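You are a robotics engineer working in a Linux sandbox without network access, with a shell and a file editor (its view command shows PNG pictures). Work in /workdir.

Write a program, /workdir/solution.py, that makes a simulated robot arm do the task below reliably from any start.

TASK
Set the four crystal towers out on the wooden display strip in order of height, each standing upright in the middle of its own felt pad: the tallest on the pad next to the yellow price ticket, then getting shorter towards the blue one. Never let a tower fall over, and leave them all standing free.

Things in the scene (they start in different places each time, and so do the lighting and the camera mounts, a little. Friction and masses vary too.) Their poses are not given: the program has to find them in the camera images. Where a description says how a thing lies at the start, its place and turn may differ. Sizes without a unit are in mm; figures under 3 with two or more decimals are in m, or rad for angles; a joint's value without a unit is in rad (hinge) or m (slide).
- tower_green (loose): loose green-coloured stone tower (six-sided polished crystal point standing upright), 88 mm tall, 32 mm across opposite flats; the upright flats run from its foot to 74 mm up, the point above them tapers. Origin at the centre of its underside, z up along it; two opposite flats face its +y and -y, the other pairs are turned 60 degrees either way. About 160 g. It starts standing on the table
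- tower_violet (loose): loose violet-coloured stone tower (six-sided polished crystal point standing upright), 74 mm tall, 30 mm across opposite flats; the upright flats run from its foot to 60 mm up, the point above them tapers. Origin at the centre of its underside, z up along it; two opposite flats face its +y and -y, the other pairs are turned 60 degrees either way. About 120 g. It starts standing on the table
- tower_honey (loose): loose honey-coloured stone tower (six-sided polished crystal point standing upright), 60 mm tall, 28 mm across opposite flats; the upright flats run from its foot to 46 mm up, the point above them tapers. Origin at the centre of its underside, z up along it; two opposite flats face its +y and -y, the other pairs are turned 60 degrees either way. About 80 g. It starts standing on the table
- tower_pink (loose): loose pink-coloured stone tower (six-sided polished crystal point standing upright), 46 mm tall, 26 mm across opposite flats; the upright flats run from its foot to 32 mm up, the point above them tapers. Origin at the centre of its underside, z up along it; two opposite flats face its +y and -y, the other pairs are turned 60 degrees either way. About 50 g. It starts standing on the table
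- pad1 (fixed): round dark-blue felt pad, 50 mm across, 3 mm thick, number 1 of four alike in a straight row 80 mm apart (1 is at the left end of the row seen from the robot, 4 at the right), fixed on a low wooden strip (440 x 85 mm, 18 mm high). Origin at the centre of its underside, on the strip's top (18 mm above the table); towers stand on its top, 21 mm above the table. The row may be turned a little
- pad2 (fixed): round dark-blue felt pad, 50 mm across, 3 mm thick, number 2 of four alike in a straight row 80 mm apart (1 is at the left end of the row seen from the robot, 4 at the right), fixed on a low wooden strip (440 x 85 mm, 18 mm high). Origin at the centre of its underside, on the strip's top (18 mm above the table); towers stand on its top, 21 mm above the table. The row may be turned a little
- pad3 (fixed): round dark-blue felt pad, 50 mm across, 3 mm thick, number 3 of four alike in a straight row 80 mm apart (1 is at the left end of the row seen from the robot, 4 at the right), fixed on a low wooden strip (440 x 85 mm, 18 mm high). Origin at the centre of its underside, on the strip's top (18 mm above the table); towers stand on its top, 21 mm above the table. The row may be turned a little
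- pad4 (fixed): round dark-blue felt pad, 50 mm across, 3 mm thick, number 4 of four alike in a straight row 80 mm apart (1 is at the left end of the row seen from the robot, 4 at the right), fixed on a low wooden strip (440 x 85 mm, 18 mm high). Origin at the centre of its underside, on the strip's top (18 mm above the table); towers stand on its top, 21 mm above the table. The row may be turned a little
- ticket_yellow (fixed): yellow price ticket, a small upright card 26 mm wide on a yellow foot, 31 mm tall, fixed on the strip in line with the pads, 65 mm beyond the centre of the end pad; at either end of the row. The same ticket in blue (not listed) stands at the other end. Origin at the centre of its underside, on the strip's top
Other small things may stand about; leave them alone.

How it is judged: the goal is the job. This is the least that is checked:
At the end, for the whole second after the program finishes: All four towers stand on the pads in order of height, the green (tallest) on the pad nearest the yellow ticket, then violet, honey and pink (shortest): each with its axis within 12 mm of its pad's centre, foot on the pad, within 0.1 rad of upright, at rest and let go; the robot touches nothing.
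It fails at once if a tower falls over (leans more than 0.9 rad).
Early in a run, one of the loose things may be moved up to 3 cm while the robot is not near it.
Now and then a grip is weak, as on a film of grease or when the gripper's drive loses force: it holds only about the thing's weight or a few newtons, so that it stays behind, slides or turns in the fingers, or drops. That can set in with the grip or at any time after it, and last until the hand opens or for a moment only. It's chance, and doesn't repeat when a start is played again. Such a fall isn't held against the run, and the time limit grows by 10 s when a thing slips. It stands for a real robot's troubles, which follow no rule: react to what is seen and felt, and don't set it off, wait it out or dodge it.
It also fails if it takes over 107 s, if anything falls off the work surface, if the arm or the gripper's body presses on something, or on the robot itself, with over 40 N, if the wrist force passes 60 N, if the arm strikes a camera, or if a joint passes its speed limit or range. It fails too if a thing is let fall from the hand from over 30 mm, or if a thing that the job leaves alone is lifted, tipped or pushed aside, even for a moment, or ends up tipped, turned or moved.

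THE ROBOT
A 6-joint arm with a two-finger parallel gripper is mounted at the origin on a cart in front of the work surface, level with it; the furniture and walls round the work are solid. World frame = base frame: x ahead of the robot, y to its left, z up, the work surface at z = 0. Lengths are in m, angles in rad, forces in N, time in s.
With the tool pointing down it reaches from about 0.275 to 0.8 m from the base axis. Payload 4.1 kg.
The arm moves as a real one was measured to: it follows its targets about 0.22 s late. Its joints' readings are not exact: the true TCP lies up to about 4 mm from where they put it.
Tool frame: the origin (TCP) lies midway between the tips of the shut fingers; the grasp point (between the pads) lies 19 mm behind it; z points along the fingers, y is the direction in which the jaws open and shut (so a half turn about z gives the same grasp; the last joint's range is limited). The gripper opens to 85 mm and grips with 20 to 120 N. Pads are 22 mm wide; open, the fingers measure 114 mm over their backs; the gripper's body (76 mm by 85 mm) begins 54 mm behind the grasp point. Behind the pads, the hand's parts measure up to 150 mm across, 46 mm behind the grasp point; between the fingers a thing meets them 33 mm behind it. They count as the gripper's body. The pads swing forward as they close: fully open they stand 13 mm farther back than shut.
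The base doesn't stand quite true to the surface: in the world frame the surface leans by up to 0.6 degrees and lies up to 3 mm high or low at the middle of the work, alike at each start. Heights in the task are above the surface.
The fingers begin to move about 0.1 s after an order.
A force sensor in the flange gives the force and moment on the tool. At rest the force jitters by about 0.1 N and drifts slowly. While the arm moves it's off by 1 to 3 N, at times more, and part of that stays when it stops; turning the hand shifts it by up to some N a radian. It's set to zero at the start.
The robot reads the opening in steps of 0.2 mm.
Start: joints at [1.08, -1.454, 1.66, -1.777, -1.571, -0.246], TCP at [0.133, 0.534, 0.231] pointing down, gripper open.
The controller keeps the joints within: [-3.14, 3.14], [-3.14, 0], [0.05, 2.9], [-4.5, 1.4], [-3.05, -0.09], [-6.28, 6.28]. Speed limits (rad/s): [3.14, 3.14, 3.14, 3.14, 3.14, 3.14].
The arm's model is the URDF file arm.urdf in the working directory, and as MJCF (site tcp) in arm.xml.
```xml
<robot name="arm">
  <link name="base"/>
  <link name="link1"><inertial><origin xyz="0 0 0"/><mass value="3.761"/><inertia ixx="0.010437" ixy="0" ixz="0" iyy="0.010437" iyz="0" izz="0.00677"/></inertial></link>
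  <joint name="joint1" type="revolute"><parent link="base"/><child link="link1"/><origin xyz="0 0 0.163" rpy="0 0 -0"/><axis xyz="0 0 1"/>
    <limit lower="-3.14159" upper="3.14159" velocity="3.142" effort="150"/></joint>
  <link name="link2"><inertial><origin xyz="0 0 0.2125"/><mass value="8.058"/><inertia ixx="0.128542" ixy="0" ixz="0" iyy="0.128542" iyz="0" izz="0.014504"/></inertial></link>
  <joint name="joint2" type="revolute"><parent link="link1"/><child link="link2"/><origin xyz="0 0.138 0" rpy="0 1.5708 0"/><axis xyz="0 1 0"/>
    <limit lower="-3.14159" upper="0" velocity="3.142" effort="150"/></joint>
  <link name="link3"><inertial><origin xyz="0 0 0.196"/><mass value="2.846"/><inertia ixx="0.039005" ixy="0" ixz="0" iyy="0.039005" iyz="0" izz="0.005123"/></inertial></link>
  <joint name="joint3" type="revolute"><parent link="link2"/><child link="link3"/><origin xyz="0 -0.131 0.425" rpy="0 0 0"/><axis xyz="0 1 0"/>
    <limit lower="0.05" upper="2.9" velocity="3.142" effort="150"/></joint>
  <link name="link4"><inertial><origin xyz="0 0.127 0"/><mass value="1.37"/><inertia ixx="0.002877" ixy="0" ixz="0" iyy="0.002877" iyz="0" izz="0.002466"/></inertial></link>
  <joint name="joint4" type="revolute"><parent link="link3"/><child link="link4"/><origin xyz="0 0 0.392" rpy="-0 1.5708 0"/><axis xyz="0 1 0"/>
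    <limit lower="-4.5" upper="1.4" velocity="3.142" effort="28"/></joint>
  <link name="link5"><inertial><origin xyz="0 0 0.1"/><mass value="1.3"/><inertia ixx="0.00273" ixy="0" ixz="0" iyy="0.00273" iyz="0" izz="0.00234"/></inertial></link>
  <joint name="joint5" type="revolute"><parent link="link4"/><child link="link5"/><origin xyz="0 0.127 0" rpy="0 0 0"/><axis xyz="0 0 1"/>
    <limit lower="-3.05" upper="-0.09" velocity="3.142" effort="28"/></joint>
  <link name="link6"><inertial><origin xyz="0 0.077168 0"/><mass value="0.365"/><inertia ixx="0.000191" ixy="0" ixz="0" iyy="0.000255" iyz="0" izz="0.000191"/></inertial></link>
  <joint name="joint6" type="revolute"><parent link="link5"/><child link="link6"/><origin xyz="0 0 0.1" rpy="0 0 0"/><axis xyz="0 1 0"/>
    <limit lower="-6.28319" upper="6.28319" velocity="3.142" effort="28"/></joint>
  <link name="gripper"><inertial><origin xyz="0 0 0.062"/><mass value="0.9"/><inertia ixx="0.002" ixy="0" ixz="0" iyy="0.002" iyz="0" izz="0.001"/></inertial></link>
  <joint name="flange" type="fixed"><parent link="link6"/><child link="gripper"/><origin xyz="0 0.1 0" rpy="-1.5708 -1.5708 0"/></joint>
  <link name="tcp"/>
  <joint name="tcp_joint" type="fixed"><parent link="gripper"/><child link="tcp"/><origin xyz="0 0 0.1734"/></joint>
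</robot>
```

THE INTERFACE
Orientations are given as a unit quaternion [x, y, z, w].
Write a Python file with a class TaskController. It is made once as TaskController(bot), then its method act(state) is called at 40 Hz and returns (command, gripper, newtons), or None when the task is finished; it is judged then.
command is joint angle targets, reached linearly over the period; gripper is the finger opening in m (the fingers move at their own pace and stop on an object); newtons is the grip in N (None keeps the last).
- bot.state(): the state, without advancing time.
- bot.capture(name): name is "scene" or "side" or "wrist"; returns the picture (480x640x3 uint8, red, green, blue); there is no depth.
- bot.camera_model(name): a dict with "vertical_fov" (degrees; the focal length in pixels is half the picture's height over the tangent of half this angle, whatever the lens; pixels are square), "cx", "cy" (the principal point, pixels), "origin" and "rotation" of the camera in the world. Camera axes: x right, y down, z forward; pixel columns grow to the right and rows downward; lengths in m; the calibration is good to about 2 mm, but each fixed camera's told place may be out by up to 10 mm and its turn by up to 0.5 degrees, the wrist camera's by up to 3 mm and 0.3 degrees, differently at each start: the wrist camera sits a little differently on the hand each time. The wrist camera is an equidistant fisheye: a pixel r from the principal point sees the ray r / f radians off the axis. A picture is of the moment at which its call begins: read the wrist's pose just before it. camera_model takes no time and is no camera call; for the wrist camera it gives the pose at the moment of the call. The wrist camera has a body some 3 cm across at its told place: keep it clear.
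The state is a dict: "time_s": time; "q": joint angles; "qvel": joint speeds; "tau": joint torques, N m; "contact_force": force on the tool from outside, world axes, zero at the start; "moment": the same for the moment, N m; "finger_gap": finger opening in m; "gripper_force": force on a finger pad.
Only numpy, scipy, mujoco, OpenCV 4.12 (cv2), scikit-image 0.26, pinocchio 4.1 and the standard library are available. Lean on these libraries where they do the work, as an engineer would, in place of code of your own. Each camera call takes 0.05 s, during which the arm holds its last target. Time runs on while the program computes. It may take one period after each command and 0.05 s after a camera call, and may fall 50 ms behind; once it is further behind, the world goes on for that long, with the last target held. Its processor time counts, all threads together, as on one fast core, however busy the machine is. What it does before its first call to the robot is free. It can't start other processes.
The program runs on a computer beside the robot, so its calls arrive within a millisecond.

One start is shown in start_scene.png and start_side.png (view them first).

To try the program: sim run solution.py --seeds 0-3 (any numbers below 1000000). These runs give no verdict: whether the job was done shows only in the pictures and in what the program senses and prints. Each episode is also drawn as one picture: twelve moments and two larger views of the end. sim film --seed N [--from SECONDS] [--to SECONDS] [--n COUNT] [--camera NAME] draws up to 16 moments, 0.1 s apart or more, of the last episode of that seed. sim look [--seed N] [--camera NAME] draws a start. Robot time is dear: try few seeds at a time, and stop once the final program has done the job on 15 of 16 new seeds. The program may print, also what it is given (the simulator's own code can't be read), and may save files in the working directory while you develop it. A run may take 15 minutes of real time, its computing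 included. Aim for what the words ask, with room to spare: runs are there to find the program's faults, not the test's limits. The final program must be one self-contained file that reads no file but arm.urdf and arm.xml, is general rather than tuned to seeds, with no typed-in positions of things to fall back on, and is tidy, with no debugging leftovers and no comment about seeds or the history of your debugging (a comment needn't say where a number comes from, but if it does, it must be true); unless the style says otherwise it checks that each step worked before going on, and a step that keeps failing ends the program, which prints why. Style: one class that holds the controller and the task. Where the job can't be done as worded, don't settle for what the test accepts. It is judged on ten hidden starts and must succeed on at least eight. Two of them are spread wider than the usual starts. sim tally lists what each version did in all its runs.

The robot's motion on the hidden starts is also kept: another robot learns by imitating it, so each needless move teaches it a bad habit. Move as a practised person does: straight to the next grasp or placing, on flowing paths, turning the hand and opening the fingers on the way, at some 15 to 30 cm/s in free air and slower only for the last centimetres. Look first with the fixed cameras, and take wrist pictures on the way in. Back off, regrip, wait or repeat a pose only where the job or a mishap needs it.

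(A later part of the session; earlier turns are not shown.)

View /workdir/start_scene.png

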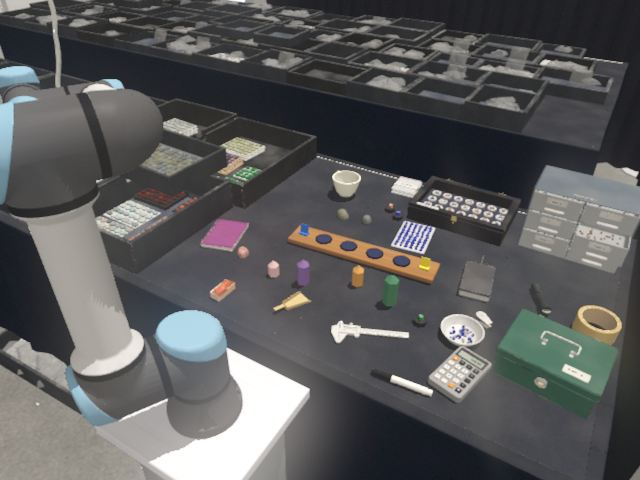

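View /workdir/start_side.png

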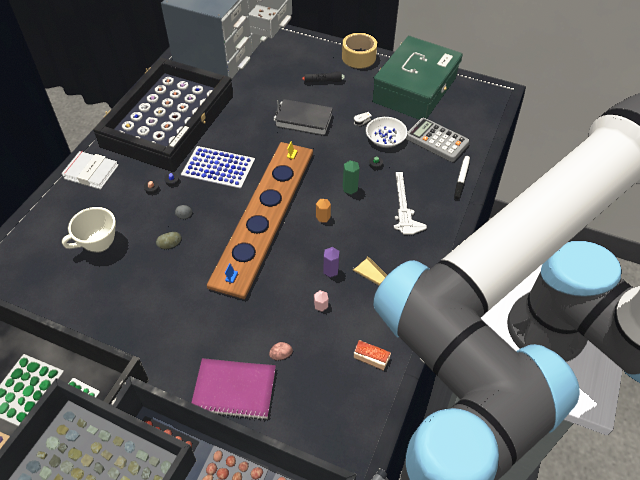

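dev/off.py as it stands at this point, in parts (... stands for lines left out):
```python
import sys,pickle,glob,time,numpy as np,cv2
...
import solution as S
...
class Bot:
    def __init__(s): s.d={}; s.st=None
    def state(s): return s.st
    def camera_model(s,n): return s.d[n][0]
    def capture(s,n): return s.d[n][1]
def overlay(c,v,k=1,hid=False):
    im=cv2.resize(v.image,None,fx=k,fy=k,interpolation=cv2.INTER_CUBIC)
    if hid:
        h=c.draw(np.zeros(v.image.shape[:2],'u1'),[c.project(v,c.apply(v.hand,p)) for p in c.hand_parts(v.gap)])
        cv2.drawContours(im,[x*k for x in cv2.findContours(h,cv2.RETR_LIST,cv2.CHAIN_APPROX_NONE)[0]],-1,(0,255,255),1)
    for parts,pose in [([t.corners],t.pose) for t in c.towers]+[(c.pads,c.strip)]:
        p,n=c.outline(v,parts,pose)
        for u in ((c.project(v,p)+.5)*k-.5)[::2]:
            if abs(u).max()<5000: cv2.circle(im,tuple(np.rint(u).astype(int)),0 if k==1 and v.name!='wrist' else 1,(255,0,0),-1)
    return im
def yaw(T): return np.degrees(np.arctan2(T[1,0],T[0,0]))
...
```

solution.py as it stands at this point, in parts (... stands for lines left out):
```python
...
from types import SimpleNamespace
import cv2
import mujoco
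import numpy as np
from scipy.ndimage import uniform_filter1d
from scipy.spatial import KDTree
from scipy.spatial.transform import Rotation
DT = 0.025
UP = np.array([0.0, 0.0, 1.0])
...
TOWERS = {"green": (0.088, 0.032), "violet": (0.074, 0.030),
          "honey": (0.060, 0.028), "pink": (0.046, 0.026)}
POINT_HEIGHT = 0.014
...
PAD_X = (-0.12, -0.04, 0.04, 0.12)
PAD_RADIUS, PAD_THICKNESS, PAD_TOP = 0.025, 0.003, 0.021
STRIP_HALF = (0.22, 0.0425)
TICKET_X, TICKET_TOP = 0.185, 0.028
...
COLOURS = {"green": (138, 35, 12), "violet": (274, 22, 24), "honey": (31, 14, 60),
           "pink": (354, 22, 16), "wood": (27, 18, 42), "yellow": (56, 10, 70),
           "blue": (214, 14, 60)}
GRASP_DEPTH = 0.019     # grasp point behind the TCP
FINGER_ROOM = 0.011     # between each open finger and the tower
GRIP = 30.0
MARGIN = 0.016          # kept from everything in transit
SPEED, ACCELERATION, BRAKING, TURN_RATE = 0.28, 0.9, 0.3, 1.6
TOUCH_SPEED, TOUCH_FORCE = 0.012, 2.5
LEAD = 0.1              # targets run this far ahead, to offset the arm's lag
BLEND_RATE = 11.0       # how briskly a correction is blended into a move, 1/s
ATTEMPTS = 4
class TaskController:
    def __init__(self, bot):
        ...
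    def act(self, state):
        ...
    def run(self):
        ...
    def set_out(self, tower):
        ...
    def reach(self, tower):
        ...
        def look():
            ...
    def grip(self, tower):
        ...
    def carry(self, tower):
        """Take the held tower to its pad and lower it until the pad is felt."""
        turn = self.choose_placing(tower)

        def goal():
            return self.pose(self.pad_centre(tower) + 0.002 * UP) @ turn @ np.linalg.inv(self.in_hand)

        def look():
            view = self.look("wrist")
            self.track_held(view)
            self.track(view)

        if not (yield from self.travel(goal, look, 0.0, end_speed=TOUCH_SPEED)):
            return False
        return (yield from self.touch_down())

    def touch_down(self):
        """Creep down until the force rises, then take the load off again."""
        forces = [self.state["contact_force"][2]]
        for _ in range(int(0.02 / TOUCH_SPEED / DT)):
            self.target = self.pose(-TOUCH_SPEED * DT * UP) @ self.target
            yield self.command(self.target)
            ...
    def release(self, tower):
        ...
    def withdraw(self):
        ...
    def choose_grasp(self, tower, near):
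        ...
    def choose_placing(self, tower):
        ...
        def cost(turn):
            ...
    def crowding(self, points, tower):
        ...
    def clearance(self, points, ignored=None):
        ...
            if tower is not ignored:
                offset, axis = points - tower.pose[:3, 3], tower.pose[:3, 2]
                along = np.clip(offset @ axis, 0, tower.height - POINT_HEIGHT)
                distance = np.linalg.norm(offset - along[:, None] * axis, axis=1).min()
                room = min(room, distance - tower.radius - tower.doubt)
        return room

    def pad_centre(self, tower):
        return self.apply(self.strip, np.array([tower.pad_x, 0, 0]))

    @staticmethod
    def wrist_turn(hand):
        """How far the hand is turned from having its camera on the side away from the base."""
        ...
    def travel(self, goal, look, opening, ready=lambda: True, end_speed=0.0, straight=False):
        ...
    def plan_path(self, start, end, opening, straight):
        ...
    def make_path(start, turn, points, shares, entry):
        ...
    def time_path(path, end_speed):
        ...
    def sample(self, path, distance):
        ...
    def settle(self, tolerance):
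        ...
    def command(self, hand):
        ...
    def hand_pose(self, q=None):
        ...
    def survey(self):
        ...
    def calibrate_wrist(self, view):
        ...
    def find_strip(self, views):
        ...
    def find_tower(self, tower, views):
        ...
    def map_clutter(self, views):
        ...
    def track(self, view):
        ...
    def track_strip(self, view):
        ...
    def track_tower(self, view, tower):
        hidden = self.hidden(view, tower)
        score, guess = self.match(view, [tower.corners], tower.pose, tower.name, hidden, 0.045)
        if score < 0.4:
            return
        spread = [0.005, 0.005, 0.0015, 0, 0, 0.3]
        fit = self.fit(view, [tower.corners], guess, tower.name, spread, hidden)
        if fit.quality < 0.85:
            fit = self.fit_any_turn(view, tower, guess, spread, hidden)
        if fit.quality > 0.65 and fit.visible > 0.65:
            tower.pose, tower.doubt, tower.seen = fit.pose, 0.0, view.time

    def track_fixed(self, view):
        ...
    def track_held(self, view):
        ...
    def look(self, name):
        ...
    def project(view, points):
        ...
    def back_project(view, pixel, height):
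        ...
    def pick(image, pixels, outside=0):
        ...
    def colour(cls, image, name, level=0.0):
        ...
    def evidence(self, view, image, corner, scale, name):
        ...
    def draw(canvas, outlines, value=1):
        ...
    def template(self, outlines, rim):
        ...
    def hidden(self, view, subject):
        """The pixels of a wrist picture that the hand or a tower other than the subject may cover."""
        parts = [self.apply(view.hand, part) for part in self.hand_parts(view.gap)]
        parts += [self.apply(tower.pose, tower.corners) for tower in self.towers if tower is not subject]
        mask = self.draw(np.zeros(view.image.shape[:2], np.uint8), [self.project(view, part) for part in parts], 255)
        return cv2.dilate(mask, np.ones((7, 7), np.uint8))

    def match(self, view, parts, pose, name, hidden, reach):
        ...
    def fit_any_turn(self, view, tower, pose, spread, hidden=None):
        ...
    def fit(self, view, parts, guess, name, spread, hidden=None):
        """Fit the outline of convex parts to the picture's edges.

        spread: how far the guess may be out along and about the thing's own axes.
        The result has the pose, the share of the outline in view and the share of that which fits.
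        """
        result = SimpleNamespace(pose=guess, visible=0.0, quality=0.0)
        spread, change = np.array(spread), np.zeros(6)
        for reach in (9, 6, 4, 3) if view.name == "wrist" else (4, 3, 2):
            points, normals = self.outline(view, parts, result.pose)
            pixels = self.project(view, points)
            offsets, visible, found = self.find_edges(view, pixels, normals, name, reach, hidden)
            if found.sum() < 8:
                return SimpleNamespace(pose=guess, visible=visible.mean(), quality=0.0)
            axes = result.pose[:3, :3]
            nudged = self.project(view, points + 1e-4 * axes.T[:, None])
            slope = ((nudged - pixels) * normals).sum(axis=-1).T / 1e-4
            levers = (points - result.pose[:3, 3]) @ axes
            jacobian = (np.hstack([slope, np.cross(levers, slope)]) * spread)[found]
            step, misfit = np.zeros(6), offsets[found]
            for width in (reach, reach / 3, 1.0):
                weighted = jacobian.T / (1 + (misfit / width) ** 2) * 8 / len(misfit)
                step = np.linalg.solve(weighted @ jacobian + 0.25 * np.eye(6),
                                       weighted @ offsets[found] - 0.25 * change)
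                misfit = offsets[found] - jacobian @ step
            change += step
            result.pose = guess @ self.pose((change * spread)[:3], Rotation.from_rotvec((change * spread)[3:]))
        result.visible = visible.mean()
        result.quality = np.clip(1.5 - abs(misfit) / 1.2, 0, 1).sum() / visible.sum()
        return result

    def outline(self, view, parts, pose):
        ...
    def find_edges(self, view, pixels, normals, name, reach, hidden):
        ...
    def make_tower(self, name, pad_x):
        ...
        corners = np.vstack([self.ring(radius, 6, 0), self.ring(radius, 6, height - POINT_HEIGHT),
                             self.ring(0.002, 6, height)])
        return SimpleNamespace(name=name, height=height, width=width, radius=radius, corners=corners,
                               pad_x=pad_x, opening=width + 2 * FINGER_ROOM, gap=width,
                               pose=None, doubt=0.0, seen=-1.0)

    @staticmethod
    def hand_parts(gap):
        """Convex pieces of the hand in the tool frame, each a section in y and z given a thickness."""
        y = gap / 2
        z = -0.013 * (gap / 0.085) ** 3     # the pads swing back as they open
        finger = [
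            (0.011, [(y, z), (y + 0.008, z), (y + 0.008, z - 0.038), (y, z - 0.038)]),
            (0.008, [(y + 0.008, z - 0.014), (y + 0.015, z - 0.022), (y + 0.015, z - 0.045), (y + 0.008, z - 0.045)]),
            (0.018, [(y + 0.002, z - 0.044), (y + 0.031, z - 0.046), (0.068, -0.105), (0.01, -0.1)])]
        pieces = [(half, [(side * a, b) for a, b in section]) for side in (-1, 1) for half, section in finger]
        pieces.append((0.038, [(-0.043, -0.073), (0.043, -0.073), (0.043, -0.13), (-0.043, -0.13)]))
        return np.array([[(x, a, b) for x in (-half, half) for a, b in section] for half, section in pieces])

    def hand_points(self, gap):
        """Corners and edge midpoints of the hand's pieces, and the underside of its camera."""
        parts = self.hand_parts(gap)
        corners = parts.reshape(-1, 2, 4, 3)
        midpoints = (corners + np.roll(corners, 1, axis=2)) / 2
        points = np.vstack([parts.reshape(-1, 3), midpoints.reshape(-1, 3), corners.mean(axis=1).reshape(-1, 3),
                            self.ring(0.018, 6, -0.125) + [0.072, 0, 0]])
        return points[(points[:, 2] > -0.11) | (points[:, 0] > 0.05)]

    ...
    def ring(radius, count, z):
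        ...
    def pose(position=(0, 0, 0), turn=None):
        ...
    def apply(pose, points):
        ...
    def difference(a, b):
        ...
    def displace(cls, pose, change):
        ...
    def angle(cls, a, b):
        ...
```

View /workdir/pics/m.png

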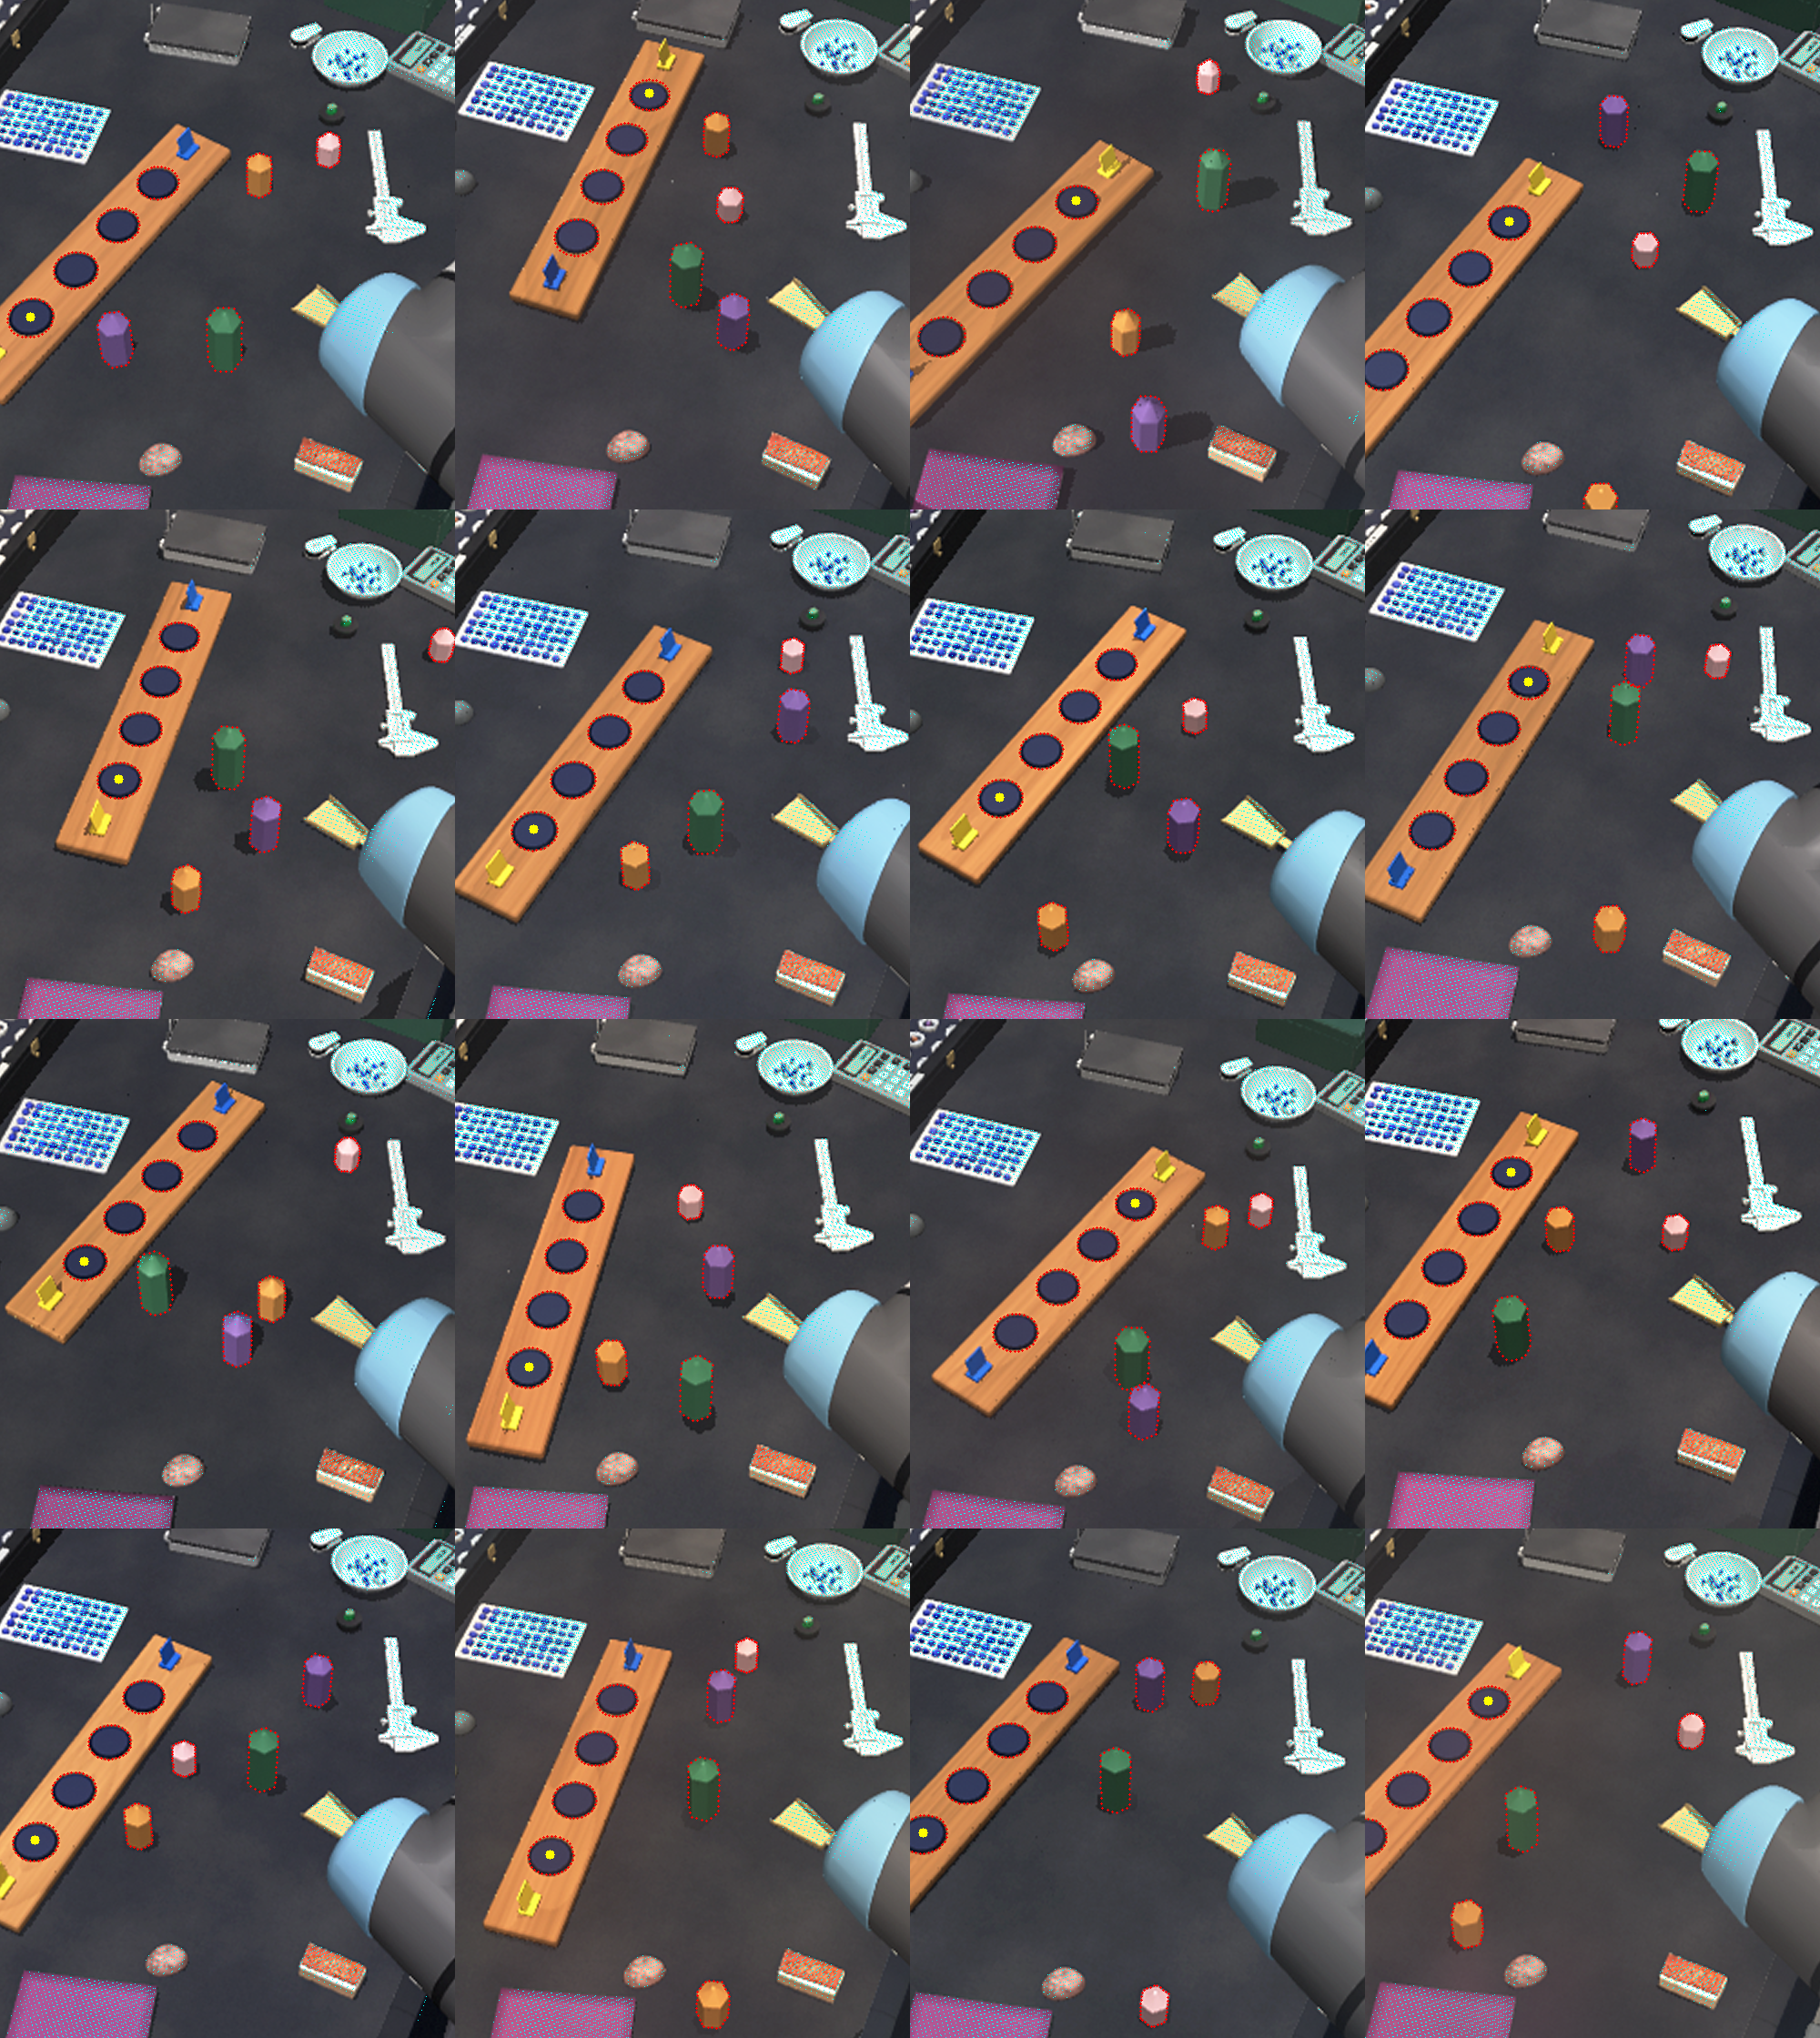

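```bash
cd /workdir; cat > dev/off1.py <<'E'
import sys; sys.path.insert(0,'dev')
from off import *
out=[]
for fn in sorted(glob.glob('data/p1_*')):
    log,pics=pickle.load(open(fn,'rb')); b=Bot(); c=S.TaskController(b)
    for n,m,im,st in pics[:3]: b.d[n]=(m,im); b.st=st
    c.state=b.st; c.survey(); print(c.mount_error)
    of=c.fit; last={}
    def f(v,parts,g,name,*a):
        r=of(v,parts,g,name,*a); last[name]=(round(r.quality,2),round(r.visible,2)); return r
    c.fit=f
    for i,(n,m,im,st) in enumerate(pics[3:-2]):
        b.d[n]=(m,im); b.st=st; last.clear(); t=time.process_time(); v=c.look(n); c.track(v); t=time.process_time()-t
        print(f'{t*1e3:.0f}ms strip',(c.strip[:3,3]*1e3).round(1),round(yaw(c.strip),1),(c.strip[2,:2]*1e3).round(1),*[f"{w.name[0]}{(w.pose[:3,3]*1e3).round(1)} {yaw(w.pose)%60:.0f}" for w in c.towers if w.seen==v.time],{k[:2]:(float(a),float(q)) for k,(a,q) in last.items()})
        if i in (2,5,8,10,11,12): out.append(overlay(c,v,1,True))
cv2.imwrite('pics/m.png',np.vstack([np.hstack(out[i:i+3]) for i in (0,3,6,9)])[...,::-1])
E
python3 dev/off1.py
```

View /workdir/pics/m.png

```text
[ 0.0008 -0.0009  0.    ]
5ms strip [631.9  44.3  21. ] -100.9 [0. 0.] {}
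7ms strip [631.9  44.3  21. ] -100.9 [0. 0.] g[448.3 110.9   0.5] 25 {'gr': (0.98, 0.78)}
9ms strip [631.9  44.3  21. ] -100.9 [0. 0.] g[446.5 111.8   1.7] 20 v[559.8 153.    1.6] 36 {'gr': (0.97, 1.0), 'vi': (0.98, 1.0)}
11ms strip [631.9  44.3  21. ] -100.9 [0. 0.] g[445.5 112.8   3.3] 21 v[558.1 154.    3. ] 33 {'gr': (0.94, 1.0), 'vi': (0.97, 1.0), 'ho': (0.97, 0.58)}
11ms strip [631.9  44.3  21. ] -100.9 [0. 0.] g[445.6 112.8   3.9] 21 v[566.9 167.2   4.4] 34 {'gr': (0.93, 1.0), 'vi': (0.96, 1.0), 'ho': (0.96, 0.64)}
9ms strip [631.9  44.3  21. ] -100.9 [0. 0.] g[445.6 112.9   4. ] 21 v[566.4 167.    5.3] 34 {'gr': (0.94, 1.0), 'vi': (0.98, 0.89)}
9ms strip [631.9  44.3  21. ] -100.9 [0. 0.] g[445.5 113.    4.1] 20 v[566.2 167.    5.6] 34 {'gr': (0.96, 0.7), 'vi': (0.99, 0.67)}
11ms strip [631.9  44.3  21. ] -100.9 [0. 0.] g[445.8 112.7   4.3] 21 v[566.4 166.8   5.5] 34 h[ 506.3 -140.1    0.9] 56 {'gr': (0.95, 0.86), 'vi': (0.99, 1.0), 'ho': (0.97, 0.67)}
15ms strip [639.4  38.4  23.6] -100.8 [ 1.2 -0.1] v[566.3 166.    5.4] 35 h[ 505.1 -139.1    2.4] 54 p[ 443.3 -218.     3.3] 4 {'pa': (0.74, 0.94), 'vi': (0.98, 1.0), 'ho': (0.97, 1.0), 'pi': (0.96, 0.67)}
10ms strip [638.6  38.1  23.3] -100.8 [ 2.2 -0. ] v[566.4 165.5   4.6] 34 {'pa': (0.82, 1.0), 'vi': (0.98, 1.0)}
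10ms strip [638.4  38.1  23.1] -100.8 [3.1 0.1] v[566.1 165.6   4.1] 35 {'pa': (0.8, 0.98), 'vi': (0.98, 1.0)}
13ms strip [638.3  38.2  22.8] -100.8 [2.6 0.1] v[565.6 165.3   3.8] 34 {'pa': (0.8, 1.0), 'gr': (0.94, 0.5), 'vi': (0.97, 0.94)}
12ms strip [638.1  38.3  22.9] -100.7 [0.3 0. ] g[444.7 110.5   3.8] 20 h[ 504.7 -137.     4. ] 57 {'pa': (0.8, 0.88), 'gr': (0.94, 1.0), 'ho': (0.98, 0.8)}
12ms strip [638.2  38.4  22.5] -100.6 [-1.5 -0. ] g[444.2 110.9   3.4] 21 h[ 505.  -136.9    5.2] 57 {'pa': (0.8, 0.81), 'gr': (0.95, 0.83), 'ho': (1.0, 1.0)}
[0.0003 0.0022 0.    ]
7ms strip [612.8  63.9  21. ] -79.8 [0. 0.] h[515.7 144.7   0.8] 22 {'ho': (0.98, 0.78)}
8ms strip [612.8  63.9  21. ] -79.8 [0. 0.] g[411.  149.9   0.8] 45 {'gr': (0.98, 1.0), 'vi': (1.0, 0.45)}
10ms strip [612.8  63.9  21. ] -79.8 [0. 0.] g[408.6 151.    1.5] 46 v[446.1 -13.3   0.6] 14 h[512.2 146.2   2.3] 21 {'gr': (0.98, 1.0), 'vi': (0.96, 0.72), 'ho': (0.97, 1.0)}
12ms strip [612.8  63.9  21. ] -79.8 [0. 0.] g[407.7 151.7   2.3] 47 v[444.4 -11.7   1.8] 14 h[510.6 146.8   3.7] 17 p[ 519.5 -113.5    0.3] 28 {'gr': (0.94, 1.0), 'vi': (0.99, 1.0), 'ho': (0.97, 1.0), 'pi': (0.98, 0.69)}
12ms strip [612.8  63.9  21. ] -79.8 [0. 0.] g[408.1 151.9   3.5] 46 v[444.1 -10.7   3. ] 14 h[510.4 147.3   4.9] 18 p[ 519.1 -112.6    1. ] 28 {'gr': (0.99, 1.0), 'vi': (0.99, 1.0), 'ho': (0.98, 1.0), 'pi': (0.94, 0.77)}
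12ms strip [612.8  63.9  21. ] -79.8 [0. 0.] g[408.1 152.    3.8] 46 v[444.  -10.    3.7] 13 h[510.1 147.4   5.5] 18 {'gr': (0.98, 0.83), 'vi': (0.99, 1.0), 'ho': (0.97, 1.0), 'pi': (1.0, 0.52)}
11ms strip [612.8  63.9  21. ] -79.8 [0. 0.] v[444.   -9.6   4. ] 13 h[509.8 147.5   5.8] 18 {'gr': (0.98, 0.61), 'vi': (0.99, 1.0), 'ho': (0.95, 1.0)}
12ms strip [612.8  63.9  21. ] -79.8 [0. 0.] g[408.2 151.8   3.8] 46 v[444.2  -9.9   4. ] 14 h[510.  147.    6.9] 18 p[ 518.6 -111.9    1.8] 28 {'gr': (1.0, 0.72), 'vi': (0.99, 1.0), 'ho': (1.0, 1.0), 'pi': (0.93, 0.78)}
13ms strip [615.   65.7  23.3] -79.3 [ 3.6 -0.1] h[510.8 145.7   6.9] 18 p[ 517.1 -110.4    3.2] 34 {'pa': (0.8, 1.0), 'ho': (0.99, 1.0), 'pi': (0.97, 1.0)}
10ms strip [614.3  65.5  22.2] -79.4 [4.8 0. ] {'pa': (0.74, 1.0), 'ho': (1.0, 0.58)}
10ms strip [613.9  65.4  21.8] -79.4 [5.3 0.2] h[511.7 143.9   6. ] 18 {'pa': (0.74, 1.0), 'ho': (1.0, 0.67)}
10ms strip [613.9  65.6  21.4] -79.4 [5.2 0.2] h[510.6 143.2   5.3] 18 {'pa': (0.73, 1.0), 'ho': (0.97, 1.0)}
14ms strip [613.9  66.1  20.7] -79.3 [4.7 0. ] g[397.9 131.3   2. ] 47 h[509.4 142.3   5. ] 20 p[ 516.3 -109.2    4.2] 31 {'pa': (0.74, 0.75), 'gr': (0.99, 0.78), 'ho': (1.0, 0.66), 'pi': (0.99, 1.0)}
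14ms strip [614.   66.4  20.4] -79.3 [ 4.1 -0.2] g[397.3 131.9   1.4] 46 p[ 516.6 -109.3    6. ] 31 {'pa': (0.73, 0.75), 'gr': (0.99, 0.84), 'ho': (1.0, 0.5), 'pi': (0.93, 1.0)}
```

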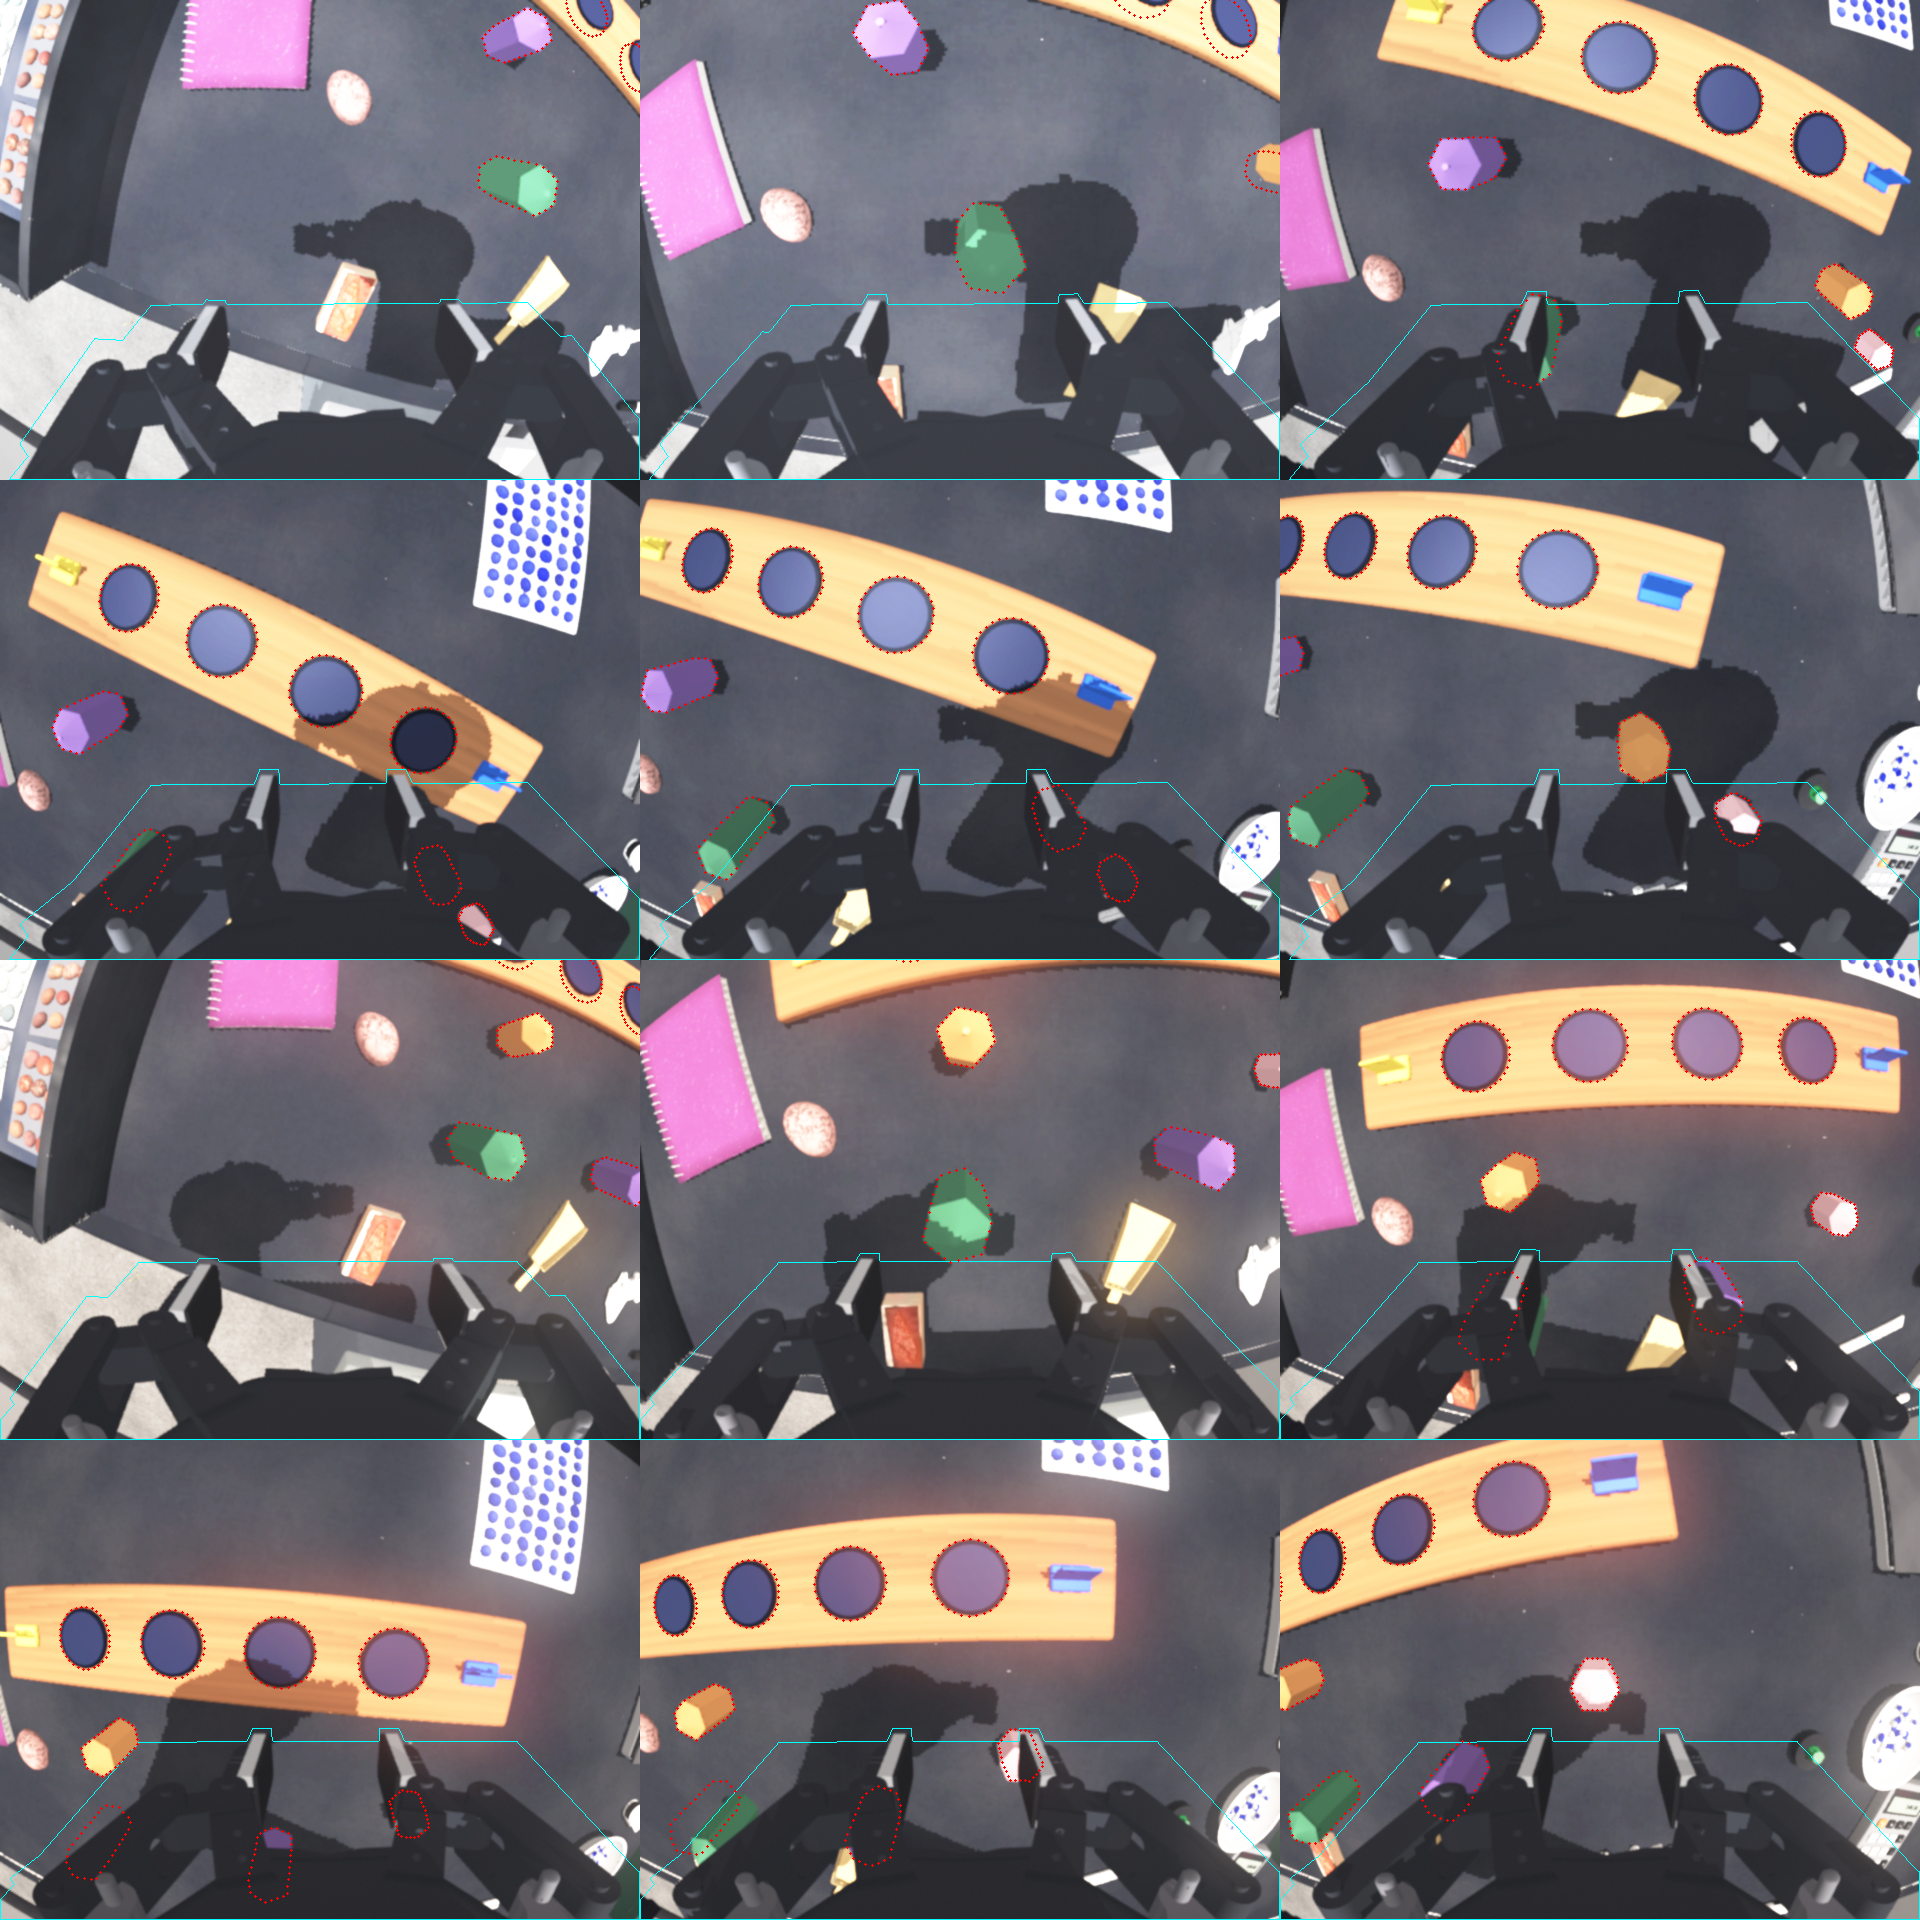

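```bash
cd /workdir; python3 - <<'E'
s=open('solution.py').read()
def rep(a,b):
    global s
    assert s.count(a)==1,(a,s.count(a)); s=s.replace(a,b)
rep('''for part in self.hand_parts(view.gap)]
        parts +=''','''for part in self.finger_parts(view.gap)]
        parts +=''')
rep('''        return cv2.dilate(mask, np.ones((7, 7), np.uint8))''','''        palm = self.project(view, self.apply(view.hand, np.array([0.02, 0, -0.077])))
        mask[int(palm[1]):] = 255
        return cv2.dilate(mask, np.ones((7, 7), np.uint8))''')
rep('''    def hand_parts(gap):
        """Convex pieces of the hand in''','''    def finger_parts(gap):
        """Convex pieces of the fingers in''')
rep('''        pieces.append((0.038, [(-0.043, -0.073), (0.043, -0.073), (0.043, -0.13), (-0.043, -0.13)]))
''','')
rep('''        """Corners and edge midpoints of the hand's pieces, and the underside of its camera."""
        parts = self.hand_parts(gap)''','''        """Points on the fingers, round the gripper's body and round the camera."""
        parts = self.finger_parts(gap)''')
rep('''        points = np.vstack([parts.reshape(-1, 3), midpoints.reshape(-1, 3), corners.mean(axis=1).reshape(-1, 3),
                            self.ring(0.018, 6, -0.125) + [0.072, 0, 0]])
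        return points[(points[:, 2] > -0.11) | (points[:, 0] > 0.05)]''','''        return np.vstack([parts.reshape(-1, 3), midpoints.reshape(-1, 3), corners.mean(axis=1).reshape(-1, 3),
                          self.ring(0.044, 12, -0.073), self.ring(0.018, 6, -0.125) + [0.072, 0, 0]])''')
rep('''spread, change = np.array(spread), np.zeros(6)''','''spread, change = np.r_[spread, 1.0], np.zeros(7)     # the last: pixels that bright areas bleed''')
rep('''            jacobian = (np.hstack([slope, np.cross(levers, slope)]) * spread)[found]
            step, misfit = np.zeros(6), offsets[found]''','''            jacobian = (np.c_[slope, np.cross(levers, slope), np.ones(len(slope))] * spread)[found]
            misfit = offsets = offsets[found] - change[6]''')
rep('''0.25 * np.eye(6),
                                       weighted @ offsets[found] - 0.25 * change)
                misfit = offsets[found] - jacobian @ step''','''0.25 * np.eye(7), weighted @ offsets - 0.25 * change)
                misfit = offsets - jacobian @ step''')
rep("(change * spread)[3:])","(change * spread)[3:6])")
rep('''        score, guess = self.match(view, [tower.corners], tower.pose, tower.name, hidden, 0.045)
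        if score < 0.4:
            return
        spread = [0.005, 0.005, 0.0015, 0, 0, 0.3]''','''        score, guess = self.match(view, [tower.corners], tower.pose, tower.name, hidden, 0.045)
        if score < 0.4:
            return
        guess[2, 3] = self.ground(guess[:3, 3])
        spread = [0.005, 0.005, 0, 0, 0, 0.3]''')
rep('''    def pad_centre(self''','''    def ground(self, point):
        """The height of the pad, strip or table under a point."""
        x, y, _ = self.apply(np.linalg.inv(self.strip), point)
        if min(np.hypot(np.subtract(PAD_X, x), y)) < PAD_RADIUS:
            depth = 0.0
        else:
            depth = PAD_THICKNESS if abs(x) < STRIP_HALF[0] and abs(y) < STRIP_HALF[1] else PAD_TOP
        return self.apply(self.strip, np.array([x, y, -depth]))[2]

    def pad_centre(self''')
open('solution.py','w').write(s)
E
sed -i 's/c.hand_parts/c.finger_parts/' dev/off.py; python3 dev/off1.py | cut -c1-220
cat > dev/logged.py <<'E'
import sys,os,pickle,time,traceback,numpy as np
sys.path.insert(0,'/workdir')
import solution as S
np.set_printoptions(precision=1,suppress=True,linewidth=200)
class TaskController(S.TaskController):
    def __init__(s,bot):
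        super().__init__(bot); s.log=[]; s.pics=[]; s.ev=[]; s.phase=''
    def look(s,name):
        v=super().look(name)
        s.pics.append(dict(v=v,phase=s.phase,strip=s.strip,towers=[t.pose for t in s.towers],held=s.held and s.held.name,in_hand=s.in_hand)); return v
    def note(s,*a): print(f"{s.state['time_s']:.2f}",*a)
    def act(s,st):
        t=time.process_time()
        try: r=super().act(st)
        except Exception: traceback.print_exc(file=sys.stdout); r=None
        if s.pics and 'after' not in s.pics[-1]: s.pics[-1]['after']=(s.strip,[w.pose for w in s.towers],s.in_hand)
        s.log.append((st,r,s.phase,time.process_time()-t,s.target.copy()))
        if r is None or len(s.log)%200==0:
            if r is None:
                for n in ('side','scene'): s.look(n)
                print('final offsets mm',[(s.apply(np.linalg.inv(s.strip),w.pose[:3,3])-[w.pad_x,0,0])[:2]*1e3 for w in s.towers],'id',os.getpid())
                pickle.dump((s.log,s.pics),open(f'/workdir/data/r_{os.getpid()}.pkl','wb'))
        return r
def wrap(n):
    f=getattr(S.TaskController,n)
    def g(s,*a,**k):
        old=s.phase; s.phase=n; t=s.state['time_s']; r=yield from f(s,*a,**k); s.phase=old
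        x=''
        if n=='grip': x=f"gap {s.state['finger_gap']*1e3:.1f} F {s.state['gripper_force']:.0f}"
        if n=='touch_down': x=f"foot-pad {((s.hand_pose()@s.in_hand)[:3,3]-s.pad_centre(s.held))*1e3}" if s.held else ''
        if VERBOSE or r is False or x: s.note(n,getattr(a[0],'name','') if a else '',r,f"{s.state['time_s']-t:.2f}s",x)
        return r
    setattr(TaskController,n,g)
VERBOSE=True
for n in ('reach','grip','carry','touch_down','release','withdraw'): wrap(n)
E
sim run dev/logged.py --seeds 0-1
```

```text
[ 0.0008 -0.0009  0.    ]
4ms strip [631.9  44.3  21. ] -101.0 [0. 0.] {}
7ms strip [631.9  44.3  21. ] -101.0 [0. 0.] g[448.9 109.9   0. ] 22 {'gr': (0.97, 0.77)}
8ms strip [631.9  44.3  21. ] -101.0 [0. 0.] g[446.6 110.8   0. ] 21 v[560.6 152.4   0. ] 34 {'gr': (0.97, 1.0), 'vi': (0.99, 1.0)}
11ms strip [631.9  44.3  21. ] -101.0 [0. 0.] g[444.7 112.4   0. ] 21 v[558.8 154.1   0. ] 33 {'gr': (0.95, 1.0), 'vi': (0.97, 1.0), 'ho': (1.0, 0.58)}
11ms strip [631.9  44.3  21. ] -101.0 [0. 0.] g[444.4 112.6   0. ] 21 v[568.  167.9   0. ] 34 {'gr': (0.95, 1.0), 'vi': (0.99, 1.0), 'ho': (1.0, 0.64)}
9ms strip [631.9  44.3  21. ] -101.0 [0. 0.] g[444.2 112.6   0. ] 21 v[567.9 168.1   0. ] 35 {'gr': (0.97, 1.0), 'vi': (1.0, 0.91)}
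9ms strip [631.9  44.3  21. ] -101.0 [0. 0.] g[443.9 112.6   0. ] 21 v[568.1 168.3   0. ] 35 {'gr': (0.97, 1.0), 'vi': (0.99, 0.67)}
11ms strip [631.9  44.3  21. ] -101.0 [0. 0.] g[444.1 112.5   0. ] 21 v[567.5 168.    0. ] 34 h[ 506.2 -142.     0. ] 58 {'gr': (0.95, 1.0), 'vi': (0.98, 1.0), 'ho': (1.0, 0.66)}
15ms strip [639.1  38.5  25.1] -100.7 [ 1.7 -0. ] v[566.1 166.6   3.9] 35 h[ 505.7 -137.2    4.4] 58 p[ 443.5 -216.1    4.6] 3 {'pa': (1.0, 0.94), 'vi': (0.99, 1.0), 'ho': (0.99, 1.0), 'pi': (0.97, 1.0)}
10ms strip [638.8  38.2  24.6] -100.8 [2.9 0. ] v[565.8 166.3   3.2] 34 {'pa': (1.0, 1.0), 'vi': (0.98, 1.0)}
10ms strip [638.6  38.1  24.4] -100.8 [3.9 0. ] v[565.6 166.3   3. ] 35 {'pa': (1.0, 0.98), 'vi': (0.99, 1.0)}
12ms strip [638.3  38.   24.2] -100.7 [4.  0.1] v[565.3 166.2   2.7] 34 {'pa': (1.0, 1.0), 'gr': (0.9, 0.55), 'vi': (0.98, 0.94)}
13ms strip [637.9  37.8  24.1] -100.7 [4.4 0.1] g[444.  111.6   2.9] 21 h[ 504.6 -137.     4. ] 58 {'pa': (0.99, 0.88), 'gr': (0.94, 1.0), 'ho': (1.0, 0.94)}
12ms strip [637.9  37.7  24.1] -100.7 [4.7 0.1] g[444.  111.4   2.9] 20 h[ 504.6 -137.     4. ] 57 {'pa': (0.99, 0.8), 'gr': (0.95, 0.83), 'ho': (1.0, 1.0)}
[0.0003 0.0022 0.    ]
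7ms strip [612.8  63.9  21. ] -79.8 [0. 0.] h[517.1 143.1   0. ] 18 {'ho': (1.0, 0.78)}
11ms strip [612.8  63.9  21. ] -79.8 [0. 0.] g[411.4 149.    0. ] 47 {'gr': (0.98, 1.0), 'vi': (1.0, 0.45), 'ho': (1.0, 0.44)}
10ms strip [612.8  63.9  21. ] -79.8 [0. 0.] g[408.7 150.3   0. ] 45 v[446.3 -14.5   0. ] 15 h[513.1 145.1   0. ] 18 {'gr': (0.98, 1.0), 'vi': (0.97, 0.72), 'ho': (1.0, 1.0)}
13ms strip [612.8  63.9  21. ] -79.8 [0. 0.] g[407.  151.5   0. ] 47 v[444.2 -12.9   0. ] 15 h[511.3 146.6   0. ] 17 p[ 519.6 -114.6    0. ] 32 {'gr': (0.93, 1.0), 'vi': (1.0, 1.0), 'ho': (0.99, 1.0), 'pi': (1.0, 0.69)}
13ms strip [612.8  63.9  21. ] -79.8 [0. 0.] g[407.  151.9   0. ] 46 v[443.8 -12.7   0. ] 15 h[511.1 147.2   0. ] 19 p[ 519.4 -114.6    0. ] 32 {'gr': (0.99, 1.0), 'vi': (0.99, 1.0), 'ho': (0.99, 1.0), 'pi': (1.0, 0.75)}
13ms strip [612.8  63.9  21. ] -79.8 [0. 0.] g[406.8 152.    0. ] 46 v[443.5 -12.8   0. ] 14 h[511.  147.3   0. ] 18 {'gr': (0.99, 1.0), 'vi': (1.0, 1.0), 'ho': (0.97, 1.0), 'pi': (1.0, 0.5)}
12ms strip [612.8  63.9  21. ] -79.8 [0. 0.] g[406.5 152.2   0. ] 45 v[443.4 -13.2   0. ] 15 h[510.9 147.4   0. ] 19 {'gr': (0.99, 1.0), 'vi': (1.0, 1.0), 'ho': (0.96, 1.0)}
13ms strip [612.8  63.9  21. ] -79.8 [0. 0.] g[406.7 152.    0. ] 46 v[443.4 -12.5   0. ] 15 h[510.6 147.2   0. ] 18 p[ 518.8 -114.4    0. ] 32 {'gr': (1.0, 1.0), 'vi': (0.99, 1.0), 'ho': (1.0, 1.0), 'pi': (0.98, 0.78)}
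14ms strip [614.8  65.9  24.6] -79.3 [ 3.9 -0. ] h[509.7 146.5   3.3] 18 p[ 517.4 -109.7    4.2] 31 {'pa': (0.99, 1.0), 'ho': (0.99, 1.0), 'pi': (1.0, 1.0)}
11ms strip [614.5  65.5  23.8] -79.4 [5.9 0. ] h[509.1 146.    2.3] 18 {'pa': (0.99, 1.0), 'ho': (1.0, 0.84)}
11ms strip [614.3  65.4  23.6] -79.4 [7.4 0. ] h[508.7 146.2   1.8] 17 {'pa': (1.0, 1.0), 'ho': (1.0, 1.0)}
11ms strip [614.   65.3  23.4] -79.4 [8.6 0.1] h[508.6 146.3   1.5] 18 {'pa': (1.0, 1.0), 'ho': (0.97, 1.0)}
15ms strip [613.5  65.   23.2] -79.4 [9.3 0. ] g[396.9 132.3   1.2] 45 h[508.2 146.2   1.3] 19 p[ 516.1 -109.2    3.6] 31 {'pa': (1.0, 0.75), 'gr': (1.0, 0.67), 'ho': (1.0, 0.67), 'pi': (1.0, 1.0)}
18ms strip [613.4  64.9  23.2] -79.4 [9.7 0. ] p[ 516.  -109.     3.7] 31 {'pa': (1.0, 0.73), 'gr': (1.0, 0.62), 'vi': (1.0, 0.56), 'ho': (1.0, 0.5), 'pi': (0.98, 1.0)}
seed 0: ran (21.82 s, 0.17 s of it while the program computed)
  peaks (forces smoothed over 0.04 s; joint_speed as a share of its limit): {'wrist_N': 11.36, 'joint_speed': 0.28}
  printed:
    3.15 reach green True 3.15s 
    3.45 grip green True 0.30s gap 31.5 F 30
    5.53 touch_down  True 0.23s foot-pad [-0.1 -0.   1.3]
    5.53 carry green True 2.08s 
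    5.67 release green None 0.15s 
    7.28 reach violet True 1.60s 
    7.58 grip violet True 0.30s gap 29.4 F 30
    9.32 touch_down  True 0.35s foot-pad [0.  0.  0.1]
    9.32 carry violet True 1.75s 
    9.47 release violet None 0.15s 
    11.55 reach honey True 2.08s 
    11.85 grip honey True 0.30s gap 27.5 F 30
    13.90 touch_down  True 0.43s foot-pad [-0.1 -0.1 -0.7]
    13.90 carry honey True 2.05s 
    14.05 release honey None 0.15s 
    16.23 reach pink True 2.18s 
    16.52 grip pink True 0.30s gap 25.3 F 31
    19.43 touch_down  True 1.15s foot-pad [-0.  -0.1 -9.3]
    19.43 carry pink True 2.90s 
    19.57 release pink None 0.15s 
    20.38 withdraw  None 0.80s 
    All four towers stand on their pads.
    final offsets mm [array([-0.6,  0.5]), array([-0.8,  0.5]), array([-0.8,  0.4]), array([0. , 0.5])] id 1446
seed 1: ran (20.35 s, 0.17 s of it while the program computed)
  peaks (forces smoothed over 0.04 s; joint_speed as a share of its limit): {'wrist_N': 10.2, 'joint_speed': 0.57}
  printed:
    3.00 reach green True 3.00s 
    3.30 grip green True 0.30s gap 31.5 F 30
    5.28 touch_down  True 0.28s foot-pad [-0.1  0.   0.9]
    5.28 carry green True 1.98s 
    5.42 release green None 0.15s 
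    7.47 reach violet True 2.05s 
    7.78 grip violet True 0.30s gap 29.4 F 30
    9.75 touch_down  True 0.30s foot-pad [-0.1 -0.   0.6]
    9.75 carry violet True 1.97s 
    9.90 release violet None 0.15s 
    11.55 reach honey True 1.65s 
    11.85 grip honey True 0.30s gap 27.5 F 31
    13.93 touch_down  True 0.38s foot-pad [0.1 0.  0. ]
    13.93 carry honey True 2.08s 
    14.07 release honey None 0.15s 
    15.88 reach pink True 1.80s 
    16.18 grip pink True 0.30s gap 25.3 F 30
    17.95 touch_down  True 0.35s foot-pad [-0.1 -0.   0.2]
    17.95 carry pink True 1.77s 
    18.10 release pink None 0.15s 
    18.90 withdraw  None 0.80s 
    All four towers stand on their pads.
    final offsets mm [array([-0.7,  0.8]), array([-0.2,  0.4]), array([-0.3,  0.5]), array([-0.1,  0.7])] id 1445
seed 0 drawn, picture: /workdir/pics/film_20_0.png
seed 1 drawn, picture: /workdir/pics/film_20_1.png
2 run
```

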